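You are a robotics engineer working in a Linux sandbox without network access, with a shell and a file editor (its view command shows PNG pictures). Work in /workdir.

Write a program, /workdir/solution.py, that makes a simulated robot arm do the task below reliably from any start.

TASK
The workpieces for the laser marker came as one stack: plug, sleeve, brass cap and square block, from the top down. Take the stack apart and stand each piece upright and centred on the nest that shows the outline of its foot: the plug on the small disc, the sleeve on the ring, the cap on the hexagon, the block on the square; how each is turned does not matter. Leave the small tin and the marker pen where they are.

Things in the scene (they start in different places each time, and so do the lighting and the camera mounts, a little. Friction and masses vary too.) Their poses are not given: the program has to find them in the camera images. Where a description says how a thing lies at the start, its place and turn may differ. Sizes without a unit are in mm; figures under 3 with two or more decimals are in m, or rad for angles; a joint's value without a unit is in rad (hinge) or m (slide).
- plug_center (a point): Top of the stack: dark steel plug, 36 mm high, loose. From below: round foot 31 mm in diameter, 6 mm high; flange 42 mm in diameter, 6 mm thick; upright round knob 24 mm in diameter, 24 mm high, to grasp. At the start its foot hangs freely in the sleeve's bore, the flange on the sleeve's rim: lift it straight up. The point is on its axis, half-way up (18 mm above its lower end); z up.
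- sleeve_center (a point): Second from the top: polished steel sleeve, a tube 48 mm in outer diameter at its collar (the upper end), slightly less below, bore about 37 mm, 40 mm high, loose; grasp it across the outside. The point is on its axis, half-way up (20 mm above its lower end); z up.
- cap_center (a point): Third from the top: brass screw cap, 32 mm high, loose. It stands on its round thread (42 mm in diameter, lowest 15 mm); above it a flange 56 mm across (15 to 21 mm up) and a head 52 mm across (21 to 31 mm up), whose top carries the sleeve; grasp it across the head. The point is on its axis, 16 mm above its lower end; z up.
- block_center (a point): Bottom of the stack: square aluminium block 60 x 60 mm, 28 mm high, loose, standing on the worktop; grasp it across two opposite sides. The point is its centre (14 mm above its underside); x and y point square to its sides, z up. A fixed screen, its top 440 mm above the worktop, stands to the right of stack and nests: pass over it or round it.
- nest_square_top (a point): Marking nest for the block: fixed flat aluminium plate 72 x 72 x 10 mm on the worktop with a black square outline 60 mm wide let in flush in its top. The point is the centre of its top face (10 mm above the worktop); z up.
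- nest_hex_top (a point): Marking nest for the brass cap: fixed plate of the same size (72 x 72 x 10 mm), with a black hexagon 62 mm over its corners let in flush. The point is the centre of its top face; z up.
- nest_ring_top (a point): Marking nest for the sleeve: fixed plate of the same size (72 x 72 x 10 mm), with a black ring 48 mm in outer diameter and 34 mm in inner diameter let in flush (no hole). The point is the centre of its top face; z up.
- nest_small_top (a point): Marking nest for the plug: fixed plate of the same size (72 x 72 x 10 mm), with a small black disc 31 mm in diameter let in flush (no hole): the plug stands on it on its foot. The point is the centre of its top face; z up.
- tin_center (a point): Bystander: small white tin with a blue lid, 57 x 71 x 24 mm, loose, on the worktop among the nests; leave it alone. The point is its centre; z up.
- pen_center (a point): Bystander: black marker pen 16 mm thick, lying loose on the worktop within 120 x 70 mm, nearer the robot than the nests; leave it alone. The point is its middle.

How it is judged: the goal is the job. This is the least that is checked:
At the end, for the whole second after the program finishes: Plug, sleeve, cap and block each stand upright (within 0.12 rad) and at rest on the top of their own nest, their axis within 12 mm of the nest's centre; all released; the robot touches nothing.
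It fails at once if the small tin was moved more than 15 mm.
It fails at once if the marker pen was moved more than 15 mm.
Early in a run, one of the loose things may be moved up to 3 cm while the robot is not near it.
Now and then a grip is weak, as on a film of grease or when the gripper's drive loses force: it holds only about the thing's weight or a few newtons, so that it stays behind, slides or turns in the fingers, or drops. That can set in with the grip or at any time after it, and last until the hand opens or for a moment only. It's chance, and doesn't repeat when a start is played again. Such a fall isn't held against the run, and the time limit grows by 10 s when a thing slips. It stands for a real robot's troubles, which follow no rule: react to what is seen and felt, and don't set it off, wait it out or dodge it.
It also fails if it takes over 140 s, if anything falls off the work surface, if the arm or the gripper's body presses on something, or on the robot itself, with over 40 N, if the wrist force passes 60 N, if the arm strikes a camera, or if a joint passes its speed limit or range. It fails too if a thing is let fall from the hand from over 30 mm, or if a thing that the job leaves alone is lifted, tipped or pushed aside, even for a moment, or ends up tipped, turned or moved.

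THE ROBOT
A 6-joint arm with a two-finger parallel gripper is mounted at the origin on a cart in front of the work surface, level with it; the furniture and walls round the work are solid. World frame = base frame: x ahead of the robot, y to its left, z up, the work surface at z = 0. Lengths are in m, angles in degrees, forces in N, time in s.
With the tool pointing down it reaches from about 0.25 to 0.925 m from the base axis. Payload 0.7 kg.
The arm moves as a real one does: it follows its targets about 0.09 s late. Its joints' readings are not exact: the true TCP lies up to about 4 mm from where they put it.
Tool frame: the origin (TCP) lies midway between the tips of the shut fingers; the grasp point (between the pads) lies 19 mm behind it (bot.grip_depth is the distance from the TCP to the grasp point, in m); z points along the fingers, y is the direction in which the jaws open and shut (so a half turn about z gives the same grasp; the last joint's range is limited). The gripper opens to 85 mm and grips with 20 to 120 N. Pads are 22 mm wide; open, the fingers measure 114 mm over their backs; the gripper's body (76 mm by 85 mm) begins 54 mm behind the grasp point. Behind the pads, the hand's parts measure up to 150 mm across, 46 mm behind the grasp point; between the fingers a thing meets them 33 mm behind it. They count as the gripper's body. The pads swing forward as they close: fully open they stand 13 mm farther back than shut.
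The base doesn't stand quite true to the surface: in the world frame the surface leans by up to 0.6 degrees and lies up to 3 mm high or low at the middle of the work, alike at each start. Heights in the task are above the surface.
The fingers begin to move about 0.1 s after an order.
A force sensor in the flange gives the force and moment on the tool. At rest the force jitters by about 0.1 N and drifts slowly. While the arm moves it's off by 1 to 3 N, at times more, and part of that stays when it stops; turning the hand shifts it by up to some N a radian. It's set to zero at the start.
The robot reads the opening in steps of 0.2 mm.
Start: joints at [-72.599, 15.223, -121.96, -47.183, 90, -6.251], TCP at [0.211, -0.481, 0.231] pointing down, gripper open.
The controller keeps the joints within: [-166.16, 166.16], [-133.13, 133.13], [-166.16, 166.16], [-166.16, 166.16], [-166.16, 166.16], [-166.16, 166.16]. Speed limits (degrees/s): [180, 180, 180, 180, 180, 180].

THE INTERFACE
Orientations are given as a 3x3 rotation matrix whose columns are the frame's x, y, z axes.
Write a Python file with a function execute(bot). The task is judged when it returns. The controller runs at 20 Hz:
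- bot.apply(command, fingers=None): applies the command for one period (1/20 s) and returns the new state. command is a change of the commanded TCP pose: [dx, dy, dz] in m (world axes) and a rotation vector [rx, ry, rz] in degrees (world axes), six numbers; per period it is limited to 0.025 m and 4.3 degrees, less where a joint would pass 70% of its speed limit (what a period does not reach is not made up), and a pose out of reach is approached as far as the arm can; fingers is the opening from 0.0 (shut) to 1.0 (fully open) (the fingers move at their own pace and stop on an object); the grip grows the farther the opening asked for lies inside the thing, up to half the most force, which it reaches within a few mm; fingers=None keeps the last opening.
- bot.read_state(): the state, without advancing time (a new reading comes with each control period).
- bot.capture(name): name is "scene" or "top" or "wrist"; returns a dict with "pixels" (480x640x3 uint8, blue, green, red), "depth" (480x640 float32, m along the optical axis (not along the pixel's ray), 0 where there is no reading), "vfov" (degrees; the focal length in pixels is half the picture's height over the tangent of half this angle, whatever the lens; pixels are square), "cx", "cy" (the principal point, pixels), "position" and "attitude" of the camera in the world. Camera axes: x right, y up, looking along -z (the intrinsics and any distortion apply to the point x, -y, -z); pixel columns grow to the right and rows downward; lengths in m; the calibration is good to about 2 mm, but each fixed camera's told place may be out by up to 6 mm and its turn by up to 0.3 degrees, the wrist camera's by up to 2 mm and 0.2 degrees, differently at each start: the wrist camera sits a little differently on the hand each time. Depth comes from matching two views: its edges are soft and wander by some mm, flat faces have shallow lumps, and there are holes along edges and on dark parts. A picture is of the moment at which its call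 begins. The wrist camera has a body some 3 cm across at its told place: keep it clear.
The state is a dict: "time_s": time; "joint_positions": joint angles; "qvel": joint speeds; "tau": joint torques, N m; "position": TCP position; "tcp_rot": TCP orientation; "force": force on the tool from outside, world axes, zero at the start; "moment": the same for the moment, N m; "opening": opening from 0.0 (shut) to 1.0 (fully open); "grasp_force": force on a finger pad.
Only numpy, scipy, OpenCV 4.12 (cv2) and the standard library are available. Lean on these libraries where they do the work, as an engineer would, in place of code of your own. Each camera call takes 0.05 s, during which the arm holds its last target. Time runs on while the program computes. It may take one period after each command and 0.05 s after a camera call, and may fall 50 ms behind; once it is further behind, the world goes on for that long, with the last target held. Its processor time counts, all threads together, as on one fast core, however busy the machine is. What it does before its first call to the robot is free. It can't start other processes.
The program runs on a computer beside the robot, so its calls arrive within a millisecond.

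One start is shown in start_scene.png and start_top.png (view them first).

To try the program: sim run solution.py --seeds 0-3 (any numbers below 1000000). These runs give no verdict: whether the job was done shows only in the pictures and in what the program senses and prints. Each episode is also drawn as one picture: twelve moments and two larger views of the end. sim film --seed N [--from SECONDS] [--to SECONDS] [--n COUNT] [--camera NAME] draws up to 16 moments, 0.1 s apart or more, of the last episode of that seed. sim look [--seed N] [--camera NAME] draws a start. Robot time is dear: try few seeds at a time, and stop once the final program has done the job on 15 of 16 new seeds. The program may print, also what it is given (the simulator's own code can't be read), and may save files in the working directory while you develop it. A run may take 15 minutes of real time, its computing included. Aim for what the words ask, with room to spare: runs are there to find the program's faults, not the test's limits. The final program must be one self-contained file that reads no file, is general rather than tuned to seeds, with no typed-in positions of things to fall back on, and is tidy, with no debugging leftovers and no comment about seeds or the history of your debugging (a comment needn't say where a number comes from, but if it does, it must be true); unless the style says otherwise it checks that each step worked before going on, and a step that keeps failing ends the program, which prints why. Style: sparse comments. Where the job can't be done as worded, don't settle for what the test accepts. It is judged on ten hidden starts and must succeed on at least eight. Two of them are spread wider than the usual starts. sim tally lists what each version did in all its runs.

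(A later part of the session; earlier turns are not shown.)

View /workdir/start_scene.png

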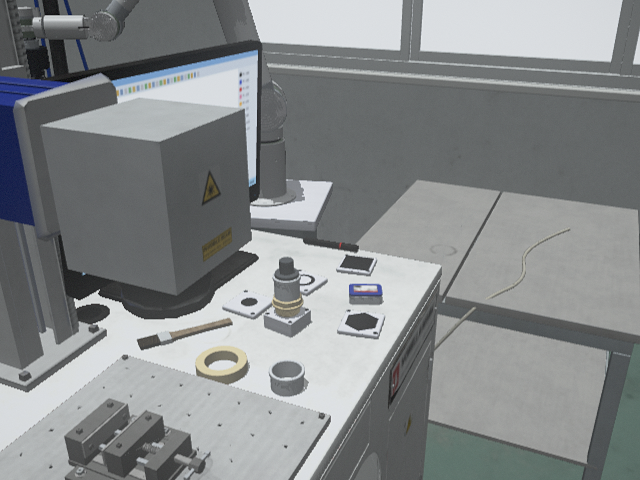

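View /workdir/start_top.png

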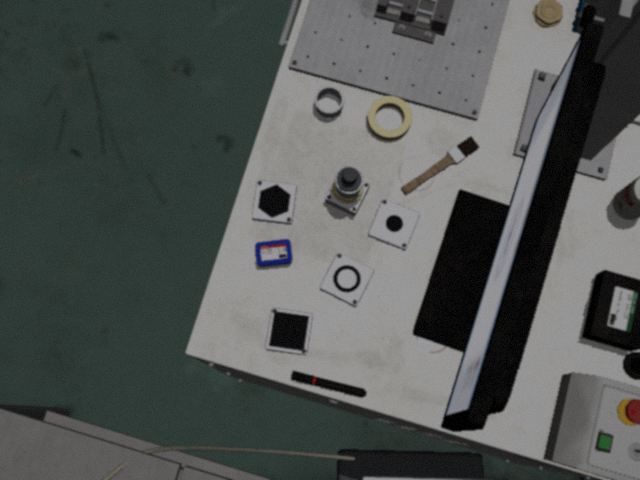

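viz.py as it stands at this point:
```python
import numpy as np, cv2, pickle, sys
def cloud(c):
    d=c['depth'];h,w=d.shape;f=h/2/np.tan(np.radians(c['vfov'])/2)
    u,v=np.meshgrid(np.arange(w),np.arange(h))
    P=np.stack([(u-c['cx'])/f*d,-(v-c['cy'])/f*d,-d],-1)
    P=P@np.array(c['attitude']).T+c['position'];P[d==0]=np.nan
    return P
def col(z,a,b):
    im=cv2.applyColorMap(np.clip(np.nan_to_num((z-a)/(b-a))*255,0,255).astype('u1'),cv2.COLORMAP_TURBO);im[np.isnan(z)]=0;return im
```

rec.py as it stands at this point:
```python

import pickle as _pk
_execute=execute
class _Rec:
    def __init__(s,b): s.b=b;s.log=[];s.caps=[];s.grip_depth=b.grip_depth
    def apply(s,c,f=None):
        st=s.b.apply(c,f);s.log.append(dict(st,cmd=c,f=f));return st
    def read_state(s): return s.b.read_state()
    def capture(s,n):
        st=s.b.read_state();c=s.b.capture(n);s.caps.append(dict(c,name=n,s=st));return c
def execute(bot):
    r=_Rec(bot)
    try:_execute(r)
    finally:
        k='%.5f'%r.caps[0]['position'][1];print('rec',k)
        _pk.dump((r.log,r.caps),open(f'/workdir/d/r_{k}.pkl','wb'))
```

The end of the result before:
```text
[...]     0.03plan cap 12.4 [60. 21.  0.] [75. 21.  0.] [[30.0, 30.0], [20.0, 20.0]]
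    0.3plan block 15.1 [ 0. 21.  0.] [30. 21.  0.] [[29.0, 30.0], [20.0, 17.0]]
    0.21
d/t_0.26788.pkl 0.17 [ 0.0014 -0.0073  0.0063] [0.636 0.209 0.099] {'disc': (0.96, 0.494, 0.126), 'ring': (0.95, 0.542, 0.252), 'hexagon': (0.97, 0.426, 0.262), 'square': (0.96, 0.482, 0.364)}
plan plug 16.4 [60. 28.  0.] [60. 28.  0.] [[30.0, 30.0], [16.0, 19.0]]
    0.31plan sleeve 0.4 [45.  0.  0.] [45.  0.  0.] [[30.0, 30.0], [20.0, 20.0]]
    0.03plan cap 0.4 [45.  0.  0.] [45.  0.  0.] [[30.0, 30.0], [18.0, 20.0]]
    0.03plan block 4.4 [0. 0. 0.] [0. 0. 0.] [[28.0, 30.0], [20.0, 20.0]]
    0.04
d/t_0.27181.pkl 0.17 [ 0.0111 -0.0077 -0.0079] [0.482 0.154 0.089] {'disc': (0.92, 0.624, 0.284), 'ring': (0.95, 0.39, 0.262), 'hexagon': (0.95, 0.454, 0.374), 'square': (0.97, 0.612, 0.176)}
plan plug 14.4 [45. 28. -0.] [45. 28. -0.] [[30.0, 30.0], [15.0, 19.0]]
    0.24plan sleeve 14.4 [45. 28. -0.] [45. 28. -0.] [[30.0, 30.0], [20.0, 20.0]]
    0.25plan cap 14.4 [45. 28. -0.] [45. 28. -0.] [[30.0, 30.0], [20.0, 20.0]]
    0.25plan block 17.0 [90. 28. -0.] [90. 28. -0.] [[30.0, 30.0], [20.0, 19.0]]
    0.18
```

```bash
cd /workdir; cat > go.sh <<'E'
cat solution.py rec.py > dev.py; sim run dev.py --seeds $1
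E
sh go.sh 1
```

```text
seed 1: ran (62.78 s, 3.18 s of it while the program computed)
  peaks (forces smoothed over 0.04 s; joint_speed as a share of its limit): {'wrist_N': 28.51, 'joint_speed': 0.41}
  printed:
    locate block 445 [0.86 0.91 0.91] [440.  357.9  -1.7] 1.6
    plug 0.96 [0.537      0.325      0.00910781] [0.54  0.332]
    sleeve 0.92 [0.63       0.176      0.01019177] [0.632 0.182]
    cap 0.97 [0.487      0.124      0.01071216] [0.488 0.132]
    block 0.96 [0.39       0.245      0.00984929] [0.392 0.254]
    locate block 968 [0.98 0.98 0.97] [441.2 356.7  -0.8] 0.2
    plug 0.68 [0.538      0.324      0.00964248] [0.54  0.332]
    sleeve 0.93 [0.63       0.175      0.01075772] [0.632 0.182]
    cap 0.97 [0.488      0.124      0.01128099] [0.488 0.132]
    block 0.9 [0.39       0.244      0.01040231] [0.392 0.254]
    plan plug 0.4 [45.  0.  0.] [45.  0.  0.] [[30.0, 30.0], [14.0, 18.0]]
    locate plug 3218 [1.] [442.2 358.3  90.9] 1.0
    grip 21.8 58.6 [-0.5  7.6  3.1] 11.4917
    carry 0.0 [137. 137. 137. 137. 129. 129. 111.  93.  75.  49.]
    in hand 4460 1.0 [-0.1 -1.6 -0.6] [-0. -1.  0.]
    touch -0.3 21.8 15.9417
    locate plug 3511 [1.] [537.3 325.7   9.1] 0.8
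    error [ 0.4  0.9 -0.1]
    plan sleeve 6.6 [45.  7. -0.] [45.  7. -0.] [[30.0, 25.0], [20.0, 20.0]]
    locate sleeve 4559 [0.1] [443.7 361.3  57.1] 0.8
    sleeve: it is not where it was expected 20.5667
    locate plug 1389 [0.99] [537.3 326.1   8.5] 0.3
    locate cap 1510 [0.83] [439.9 357.3  27.3] 0.7
    locate block 749 [0.94 0.94 0.96] [444.8 357.2  -2.2] 2.1
    recognise sleeve 1.01 [439.7 358.5  56.2] 0.0
    plan sleeve 6.5 [60.  7.  0.] [60.  7.  0.] [[30.0, 26.0], [20.0, 20.0]]
    locate sleeve 4722 [1.] [440.2 357.6  57.2] 0.6
    grip 45.1 60.2 [-1.9  8.9  6.1] 25.9667
    carry -0.04 [96. 96. 90. 90. 90. 82. 64. 50. 50. 50. 50. 50. 50. 50. 50. 50. 50. 50.
     50. 50. 50.]
    in hand 12753 1.0 [ 0.4 -3.   3.4] [ 2.8 -0.4 -0.3]
    touch 0.2 44.9 31.1833
    locate sleeve 4331 [1.] [631.2 175.4  10.2] 0.8
    error [ 1.3  0.3 -0.3]
    plan cap 17.9 [45. 35.  0.] [45. 35.  0.] [[30.0, 30.0], [20.0, 20.0]]
    locate cap 9396 [1.] [442.4 358.4  27.5] 0.9
    grip 49.8 59.1 [-1.7  9.5 25. ] 37.7667
    cap: the hand touched something on its way 40.5667
    locate plug 1445 [0.99] [537.8 325.6   8.7] 1.1
    locate sleeve 1375 [0.97] [629.  177.7   7.4] 4.3
    locate block 933 [0.92 0.95 0.95] [441.2 359.4  -1.4] 0.8
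    recognise cap 0.97 [440.2 358.6  26.7] 0.0
    plan cap 17.6 [45. 35.  0.] [45. 35.  0.] [[30.0, 30.0], [20.0, 20.0]]
    locate cap 9326 [1.] [440.9 360.5  27.4] 0.5
    grip 49.8 59.1 [-0.8  8.3 24.5] 46.7833
    cap: the hand touched something on its way 49.5833
    locate plug 1378 [0.98] [538.1 325.6   8.5] 1.0
    locate sleeve 1304 [1.] [633.7 177.6   9.4] 2.7
    locate block 1017 [0.93 0.94 0.85] [441.1 359.1  -1.1] 0.2
    recognise cap 0.96 [438.4 360.4  26.7] 0.0
    plan cap 17.6 [45. 35.  0.] [45. 35.  0.] [[30.0, 30.0], [20.0, 20.0]]
    locate cap 9355 [1.] [439.4 362.4  27.4] 0.4
    grip 49.8 59.2 [-0.4  8.5 24. ] 55.6833
    cap: the hand touched something on its way 58.4833
    locate plug 1420 [1.] [537.5 325.6   8.5] 0.7
    locate sleeve 1214 [1.] [633.  177.2   8.9] 1.2
    locate block 1048 [0.96 0.96 0.95] [440.8 359.   -1.2] 0.1
    recognise cap 0.88 [438.  366.9  57.9] 179.1
    cap: there is no room to grasp it and stand it on its nest 59.9333
    locate plug 1433 [1.] [537.1 326.1   8.8] 0.3
    locate sleeve 529 [0.93] [628.  174.3   9.2] 8.5
    locate block 611 [0.93 0.93 0.92] [440.1 358.4  -0.7] 0.4
    recognise cap 0.86 [438.6 367.   57.8] 178.9
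    cap: there is no room to grasp it and stand it on its nest 61.0583
    Stopped: gave up on the cap: there is no room to grasp it and stand it on its nest
    rec 0.26291
seed 1 drawn, picture: /workdir/pics/film_16_1.png
1 run
```

```bash
cd /workdir; cat > sh.py <<'E'
from viz import *
k=sys.argv[1];log,caps=pickle.load(open(f'd/r_{k}.pkl','rb'))
if sys.argv[2]=='log':
    a,b=map(float,sys.argv[3:5]);n=int(sys.argv[5]) if len(sys.argv)>5 else 1
    for l in [l for l in log if a<=l['time_s']<=b][::n]:print('%.2f'%l['time_s'],(l['position']*1000).round(1),'gap %.1f'%(l['opening']*85),'gf %.1f'%l['grasp_force'],l['force'].round(1),l['f'] and round(l['f']*85))
else:
    a,b=map(float,sys.argv[3:5]);C=[c for c in caps if a<=c['s']['time_s']<=b][:12];ims=[]
    for c in C:
        im=c['pixels'].copy();im=cv2.convertScaleAbs(im,alpha=1.3);cv2.putText(im,'%.1f'%c['s']['time_s'],(5,25),0,.8,(0,255,255),2);ims.append(im)
    while len(ims)%3:ims.append(ims[0]*0)
    cv2.imwrite('a.png',np.vstack([np.hstack(ims[i:i+3]) for i in range(0,len(ims),3)]))
E
python3 sh.py 0.26291 log 36 39; python3 sh.py 0.26291 log 14.5 16.8;python3 sh.py 0.26291 im 8 42
```

View /workdir/a.png

```text
36.02 [436.2 353.1  65.1] gap 78.0 gf 0.0 [ 0.7  9.  -2.5] None
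36.07 [436.3 353.1  65.1] gap 78.0 gf 0.0 [ 0.6  9.3 -2.6] None
36.12 [436.4 353.2  65.1] gap 78.0 gf 0.0 [-0.   9.  -2.6] None
36.17 [436.4 353.2  65. ] gap 78.0 gf 0.0 [ 0.1  9.2 -2.9] None
36.22 [436.4 353.2  64.5] gap 78.0 gf 0.0 [ 0.3  9.5 -2.7] None
36.27 [436.4 353.2  63.4] gap 78.0 gf 0.0 [-0.1  9.5 -2. ] None
36.32 [436.4 353.2  61.7] gap 78.0 gf 0.0 [ 0.8  8.8 -3.2] None
36.37 [436.3 353.2  59.6] gap 78.0 gf 0.0 [ 0.7  8.4 -2.5] None
36.42 [436.2 353.1  57.2] gap 78.0 gf 0.0 [ 1.4  7.7 -3.2] None
36.47 [436.2 353.   54.6] gap 78.0 gf 0.0 [ 0.2  8.5 -2.4] None
36.52 [436.1 353.   52. ] gap 78.0 gf 0.0 [ 0.9  8.7 -3.8] None
36.57 [436.  352.9  49.4] gap 78.0 gf 0.0 [ 1.   9.6 -3.2] None
36.62 [436.  352.9  47. ] gap 78.0 gf 0.0 [ 0.2  9.3 -3.1] None
36.67 [435.9 352.9  44.9] gap 78.0 gf 0.0 [ 0.6  9.  -2.1] None
36.72 [435.9 352.9  43.1] gap 78.0 gf 0.0 [ 0.8  9.1 -2.7] None
36.77 [435.9 352.8  41.8] gap 78.0 gf 0.0 [ 1.7  9.5 -3.2] None
36.82 [435.9 352.9  40.9] gap 78.0 gf 0.0 [ 0.6  9.1 -3.7] None
36.87 [435.9 352.9  40.4] gap 78.0 gf 0.0 [ 0.7  8.8 -2.8] None
36.92 [436.  352.9  40.2] gap 78.0 gf 0.0 [ 0.1  8.4 -2.8] None
36.97 [436.1 353.   40.2] gap 78.0 gf 0.0 [ 0.7  9.1 -2.2] 75
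37.02 [436.1 353.   40.2] gap 78.0 gf 0.0 [ 0.7  8.6 -2.5] 71
37.07 [436.1 353.   40.2] gap 74.7 gf 0.0 [ 0.5  8.9 -2.4] 68
37.12 [436.1 353.   40.2] gap 71.2 gf 0.0 [ 0.2  8.9 -2.8] 64
37.17 [436.1 353.   40.2] gap 67.9 gf 0.0 [ 0.3  8.9 -2.9] 61
37.22 [436.1 353.   40.2] gap 64.4 gf 0.0 [ 0.5  8.6 -3.3] 57
37.27 [436.1 353.   40.2] gap 60.8 gf 0.0 [-0.   9.1 -3.1] 54
37.32 [436.1 353.   40.3] gap 57.5 gf 0.1 [ 0.8  8.7 -2.4] 50
37.37 [436.  353.   40.2] gap 54.0 gf 0.5 [-0.2 11.1 -2.6] 47
37.42 [436.3 353.2  40.5] gap 51.0 gf 29.3 [-0.1  9.3 15. ] 43
37.47 [436.4 353.4  40.6] gap 49.8 gf 59.1 [-1.9 10.1 24.5] 40
37.52 [436.4 353.4  40.6] gap 49.8 gf 59.1 [-1.7  9.8 25.2] None
37.57 [436.4 353.4  40.6] gap 49.8 gf 59.1 [-1.5  9.9 24.9] None
37.62 [436.4 353.4  40.6] gap 49.8 gf 59.1 [-1.4 10.  25.1] None
37.67 [436.4 353.4  40.6] gap 49.8 gf 59.1 [-1.5  9.8 25.1] None
37.72 [436.4 353.4  40.6] gap 49.8 gf 59.1 [-1.4 10.2 24.9] None
37.77 [436.4 353.4  40.6] gap 49.8 gf 59.1 [-1.7  9.5 25. ] None
37.82 [436.4 353.4  40.6] gap 49.8 gf 59.1 [-1.6 10.  24.8] None
37.87 [436.4 353.4  40.6] gap 49.8 gf 59.1 [-1.8  9.8 24.8] None
37.92 [436.4 353.4  40.6] gap 49.8 gf 59.1 [-1.6  9.8 25.2] None
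37.97 [436.4 353.4  40.6] gap 49.8 gf 58.9 [-1.3 10.1 21.5] None
38.02 [436.3 353.4  40.7] gap 49.8 gf 59.6 [-0.  10.3 13.2] None
38.07 [436.3 353.4  40.9] gap 49.8 gf 61.3 [ 2.1 11.1  0.5] None
38.12 [435.5 352.8  41. ] gap 49.8 gf 62.3 [-0.2  9.2 -5.2] None
38.17 [435.2 352.6  41. ] gap 49.8 gf 62.3 [ 1.2  9.8 -5.3] None
38.22 [435.2 352.5  41. ] gap 49.8 gf 62.3 [ 0.8  9.4 -5.5] None
38.27 [435.2 352.6  41. ] gap 49.8 gf 62.3 [ 0.9  9.2 -5.5] None
38.32 [435.5 352.8  41. ] gap 49.8 gf 62.3 [ 0.6  8.8 -5.7] None
38.37 [435.8 353.   41.1] gap 49.8 gf 62.3 [ 1.1  8.4 -5.4] None
38.42 [436.  353.1  41.1] gap 49.8 gf 62.3 [ 1.2  8.5 -5.8] None
38.47 [436.  353.1  41.1] gap 49.8 gf 62.3 [ 0.8  8.4 -5.9] None
38.52 [436.1 353.2  41.1] gap 49.8 gf 62.3 [ 1.3  8.5 -5.7] None
38.57 [436.1 353.2  41.1] gap 49.8 gf 62.3 [ 1.2  8.3 -5.8] None
38.62 [436.1 353.2  41.1] gap 49.8 gf 62.3 [ 1.1  8.9 -5.9] None
38.67 [436.1 353.2  41.1] gap 49.8 gf 62.3 [ 1.2  8.9 -5.8] None
38.72 [436.1 353.2  41.1] gap 49.8 gf 62.3 [ 1.2  9.  -5.1] None
38.77 [436.2 353.3  40.9] gap 49.8 gf 62.9 [-0.3  8.4  2.9] None
38.82 [436.2 353.3  40.8] gap 49.8 gf 63.0 [-1.4  7.6  5.8] None
38.87 [436.2 353.3  40.8] gap 49.8 gf 63.0 [-1.3  7.9  5.4] 53
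38.92 [436.2 353.3  40.8] gap 49.8 gf 63.0 [-1.4  7.8  5.6] 56
38.97 [436.2 353.3  40.6] gap 52.9 gf 5.3 [ 1.6  9.7 -4.4] 59
14.54 [537.3 325.   42.9] gap 21.8 gf 58.7 [ 0.1  9.3 -0.3] None
14.59 [537.1 325.   40.4] gap 21.8 gf 58.7 [ 0.1  9.3 -0.9] None
14.64 [537.  324.9  37.7] gap 21.8 gf 58.7 [-0.4  9.3  0.5] None
14.69 [537.  324.6  35.2] gap 21.8 gf 58.7 [ 0.3  8.2 -0.7] None
14.74 [537.2 324.4  33.2] gap 21.8 gf 58.7 [-0.1  8.  -0.2] None
14.79 [537.4 324.3  31.6] gap 21.8 gf 58.7 [ 0.4  7.9 -0.7] None
14.84 [537.6 324.2  30.5] gap 21.8 gf 58.7 [ 0.1  9.2 -0.3] None
14.89 [537.6 324.1  29.8] gap 21.8 gf 58.7 [-0.2  8.8 -1. ] None
14.94 [537.7 324.1  29.5] gap 21.8 gf 58.7 [-1.   9.  -0.7] None
14.99 [537.8 324.1  29.5] gap 21.8 gf 58.7 [-0.5  8.9 -0.4] None
15.04 [537.9 324.1  29.6] gap 21.8 gf 58.7 [-0.4  8.6 -0.5] None
15.09 [537.9 324.1  29.6] gap 21.8 gf 58.7 [-0.6  8.4 -0.3] None
15.14 [537.9 324.1  29.6] gap 21.8 gf 58.7 [-0.5  8.4 -0.4] None
15.19 [538.  324.1  29.6] gap 21.8 gf 58.7 [-0.5  8.4 -0.6] None
15.24 [538.1 324.1  29.4] gap 21.8 gf 58.7 [-0.1  8.8 -0.9] None
15.29 [538.  324.1  28.9] gap 21.8 gf 58.7 [-0.7  8.8 -1. ] None
15.34 [538.  324.1  28.2] gap 21.8 gf 58.7 [ 0.   8.1 -1.3] None
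15.39 [537.9 324.   27.6] gap 21.8 gf 58.7 [ 0.   8.2 -0.5] None
15.44 [537.9 324.   27.1] gap 21.8 gf 58.7 [0.4 8.2 0.1] None
15.49 [537.9 324.   26.5] gap 21.8 gf 58.7 [ 0.   8.  -0.5] None
15.54 [537.8 324.   26. ] gap 21.8 gf 58.7 [-0.2  8.3 -0.9] None
15.59 [537.8 324.   25.4] gap 21.8 gf 58.7 [-0.6  8.1 -1.1] None
15.64 [537.8 324.   24.9] gap 21.8 gf 58.7 [-0.8  8.  -1.2] None
15.69 [537.8 324.   24.4] gap 21.8 gf 58.7 [-0.2  8.5 -1.1] None
15.74 [537.9 324.   24. ] gap 21.8 gf 58.7 [-0.7  9.1 -1. ] None
15.79 [538.1 324.1  23.6] gap 21.8 gf 58.7 [-0.4  8.7 -1. ] None
15.84 [538.4 324.3  23.4] gap 21.8 gf 59.0 [-1.5  7.8  2.3] None
15.89 [538.7 324.4  23.4] gap 21.8 gf 59.3 [-2.1  7.9  4.2] None
15.94 [539.  324.6  23.3] gap 21.8 gf 59.5 [-1.8  7.7  7. ] None
15.99 [539.1 324.6  23.4] gap 21.8 gf 59.4 [-2.   7.7  5.8] 25
16.04 [539.1 324.6  23.4] gap 21.8 gf 59.4 [-2.3  7.9  5.6] 29
16.09 [539.1 324.6  23.2] gap 25.1 gf 0.0 [-0.3  8.3  1. ] 32
16.14 [539.  324.6  23.2] gap 28.7 gf 0.0 [-0.3  8.2  0.6] 36
16.19 [539.  324.6  23.2] gap 31.9 gf 0.0 [-0.5  8.1  0.7] 39
16.24 [539.  324.6  23.2] gap 35.5 gf 0.0 [-0.8  8.3  0.9] 43
16.29 [539.  324.6  23.2] gap 39.0 gf 0.0 [-0.5  8.4  0.7] 46
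16.34 [538.9 324.5  23.1] gap 42.3 gf 0.0 [-0.5  8.1  0.4] None
16.39 [538.8 324.5  23. ] gap 45.8 gf 0.0 [-0.6  8.2  0.3] None
16.44 [538.7 324.4  22.9] gap 46.0 gf 0.0 [-0.5  8.1  0.4] None
16.49 [538.7 324.4  22.9] gap 46.0 gf 0.0 [-0.8  8.2  0.6] None
16.54 [538.6 324.4  22.8] gap 46.0 gf 0.0 [-0.8  8.1  0.6] None
16.59 [538.6 324.4  22.8] gap 46.0 gf 0.0 [-0.5  8.2  0.4] None
16.64 [538.6 324.4  22.8] gap 46.0 gf 0.0 [-0.2  8.3  0.5] None
16.69 [538.6 324.3  22.8] gap 46.0 gf 0.0 [-0.5  8.1  0.8] None
16.74 [538.5 324.3  22.7] gap 46.0 gf 0.0 [-0.4  8.6  0.8] None
16.79 [538.2 324.2  22.5] gap 46.0 gf 0.0 [-0.5  8.2  0.4] None
```

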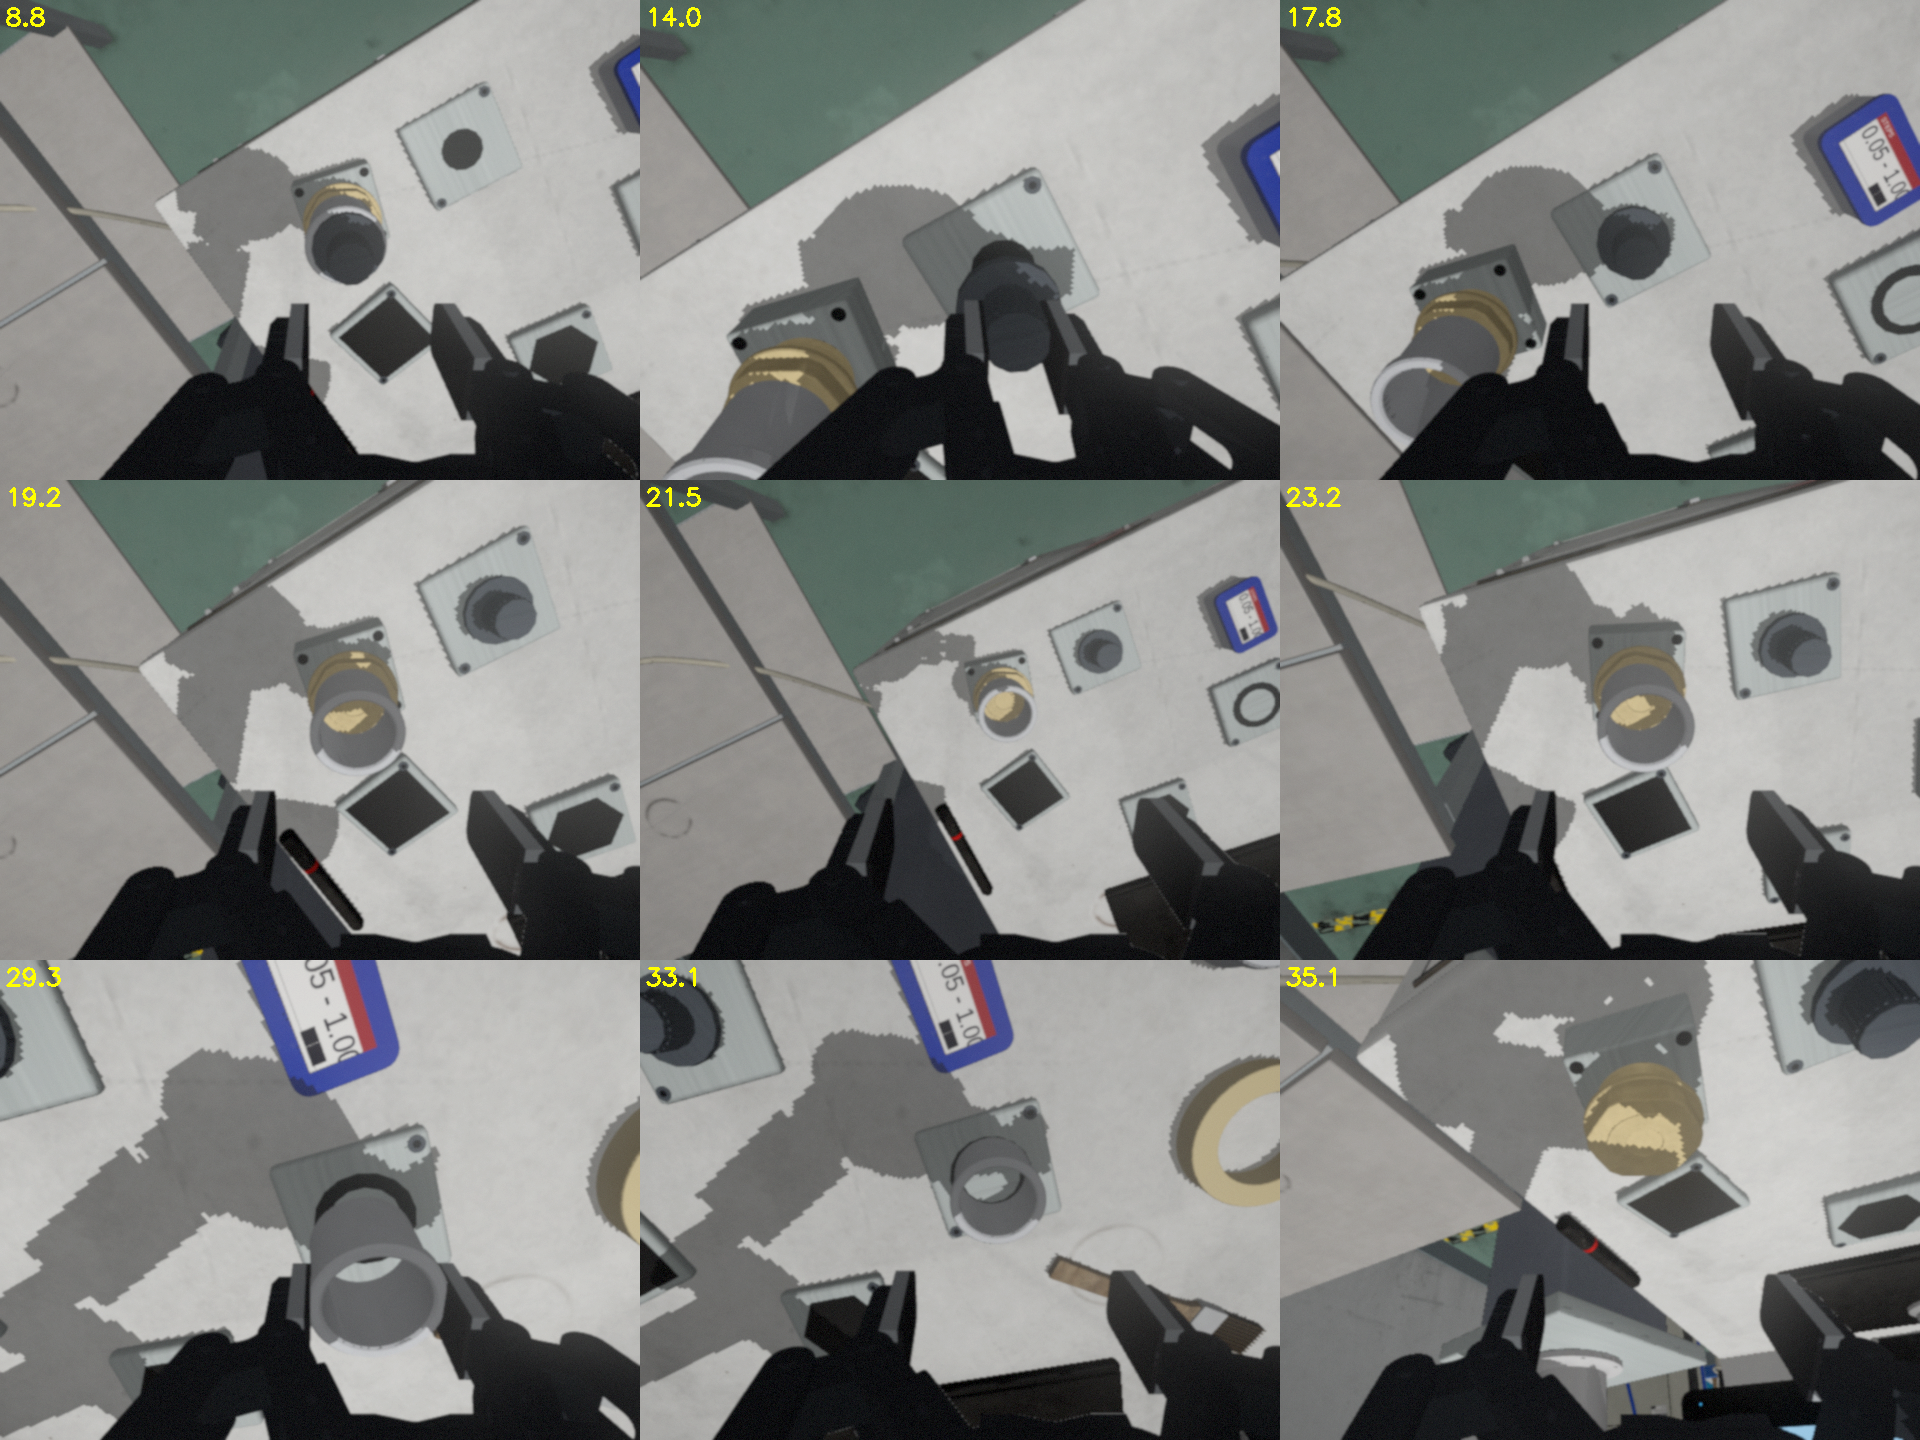

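```bash
cd /workdir; cat > v7.py <<'E'
from viz import *
log,caps=pickle.load(open('d/r_0.26291.pkl','rb'))
print([round(c['s']['time_s'],1) for c in caps])
def near(t):return min(caps,key=lambda c:abs(c['s']['time_s']-t))
rows=[]
for t,c0,z0 in((35.1,(.4424,.3584),.0275),(41.4,(.4402,.3586),.0275),(44,(.4409,.3605),.0275),(29.3,(.63,.175),.035)):
    c=near(t);P=cloud(c);ok=np.isfinite(P[...,0]);Q=(P[ok]-[*c0,z0])*1000;C=c['pixels'][ok];m=(np.hypot(Q[:,0],Q[:,1])<40)&(Q[:,2]>-2)&(Q[:,2]<45);Q=Q[m];C=C[m]
    a=np.zeros((480,480,3),'u1');b=a.copy();cc=col(Q[:,2:3],10,36)[:,0]
    for i in np.argsort(Q[:,2]):
        cv2.circle(a,(int(240-Q[i,1]*6),int(240-Q[i,0]*6)),2,cc[i].tolist(),-1)
        cv2.circle(b,(int(np.hypot(*Q[i,:2])*10),int(450-Q[i,2]*10)),0,(255,255,255),-1)
    for r in(26,28):cv2.circle(a,(240,240),r*6,(255,255,255))
    for k in range(0,480,50):cv2.line(b,(k,0),(k,479),(0,90,0));cv2.line(b,(0,k),(479,k),(0,90,0))
    f=240/np.tan(np.radians(c['vfov'])/2);q=(np.array([*c0,z0+.02])-c['position'])@c['attitude'];u,v=c['cx']-f*q[0]/q[2],c['cy']+f*q[1]/q[2];s=int(f*.08/-q[2])
    im=cv2.resize(cv2.getRectSubPix(c['pixels'],(s,s),(u,v)),(480,480),interpolation=cv2.INTER_CUBIC)
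    rows.append(np.hstack([cv2.convertScaleAbs(im,alpha=1.6),a,b]))
cv2.imwrite('a.png',np.vstack(rows))
E
python3 v7.py
```

View /workdir/a.png

```text
[0.0, 5.8, 7.2, 8.8, 14.0, 17.8, 19.2, 21.5, 23.2, 29.3, 33.1, 35.1, 42.0, 44.1, 51.0, 53.0, 59.9, 61.1]
```

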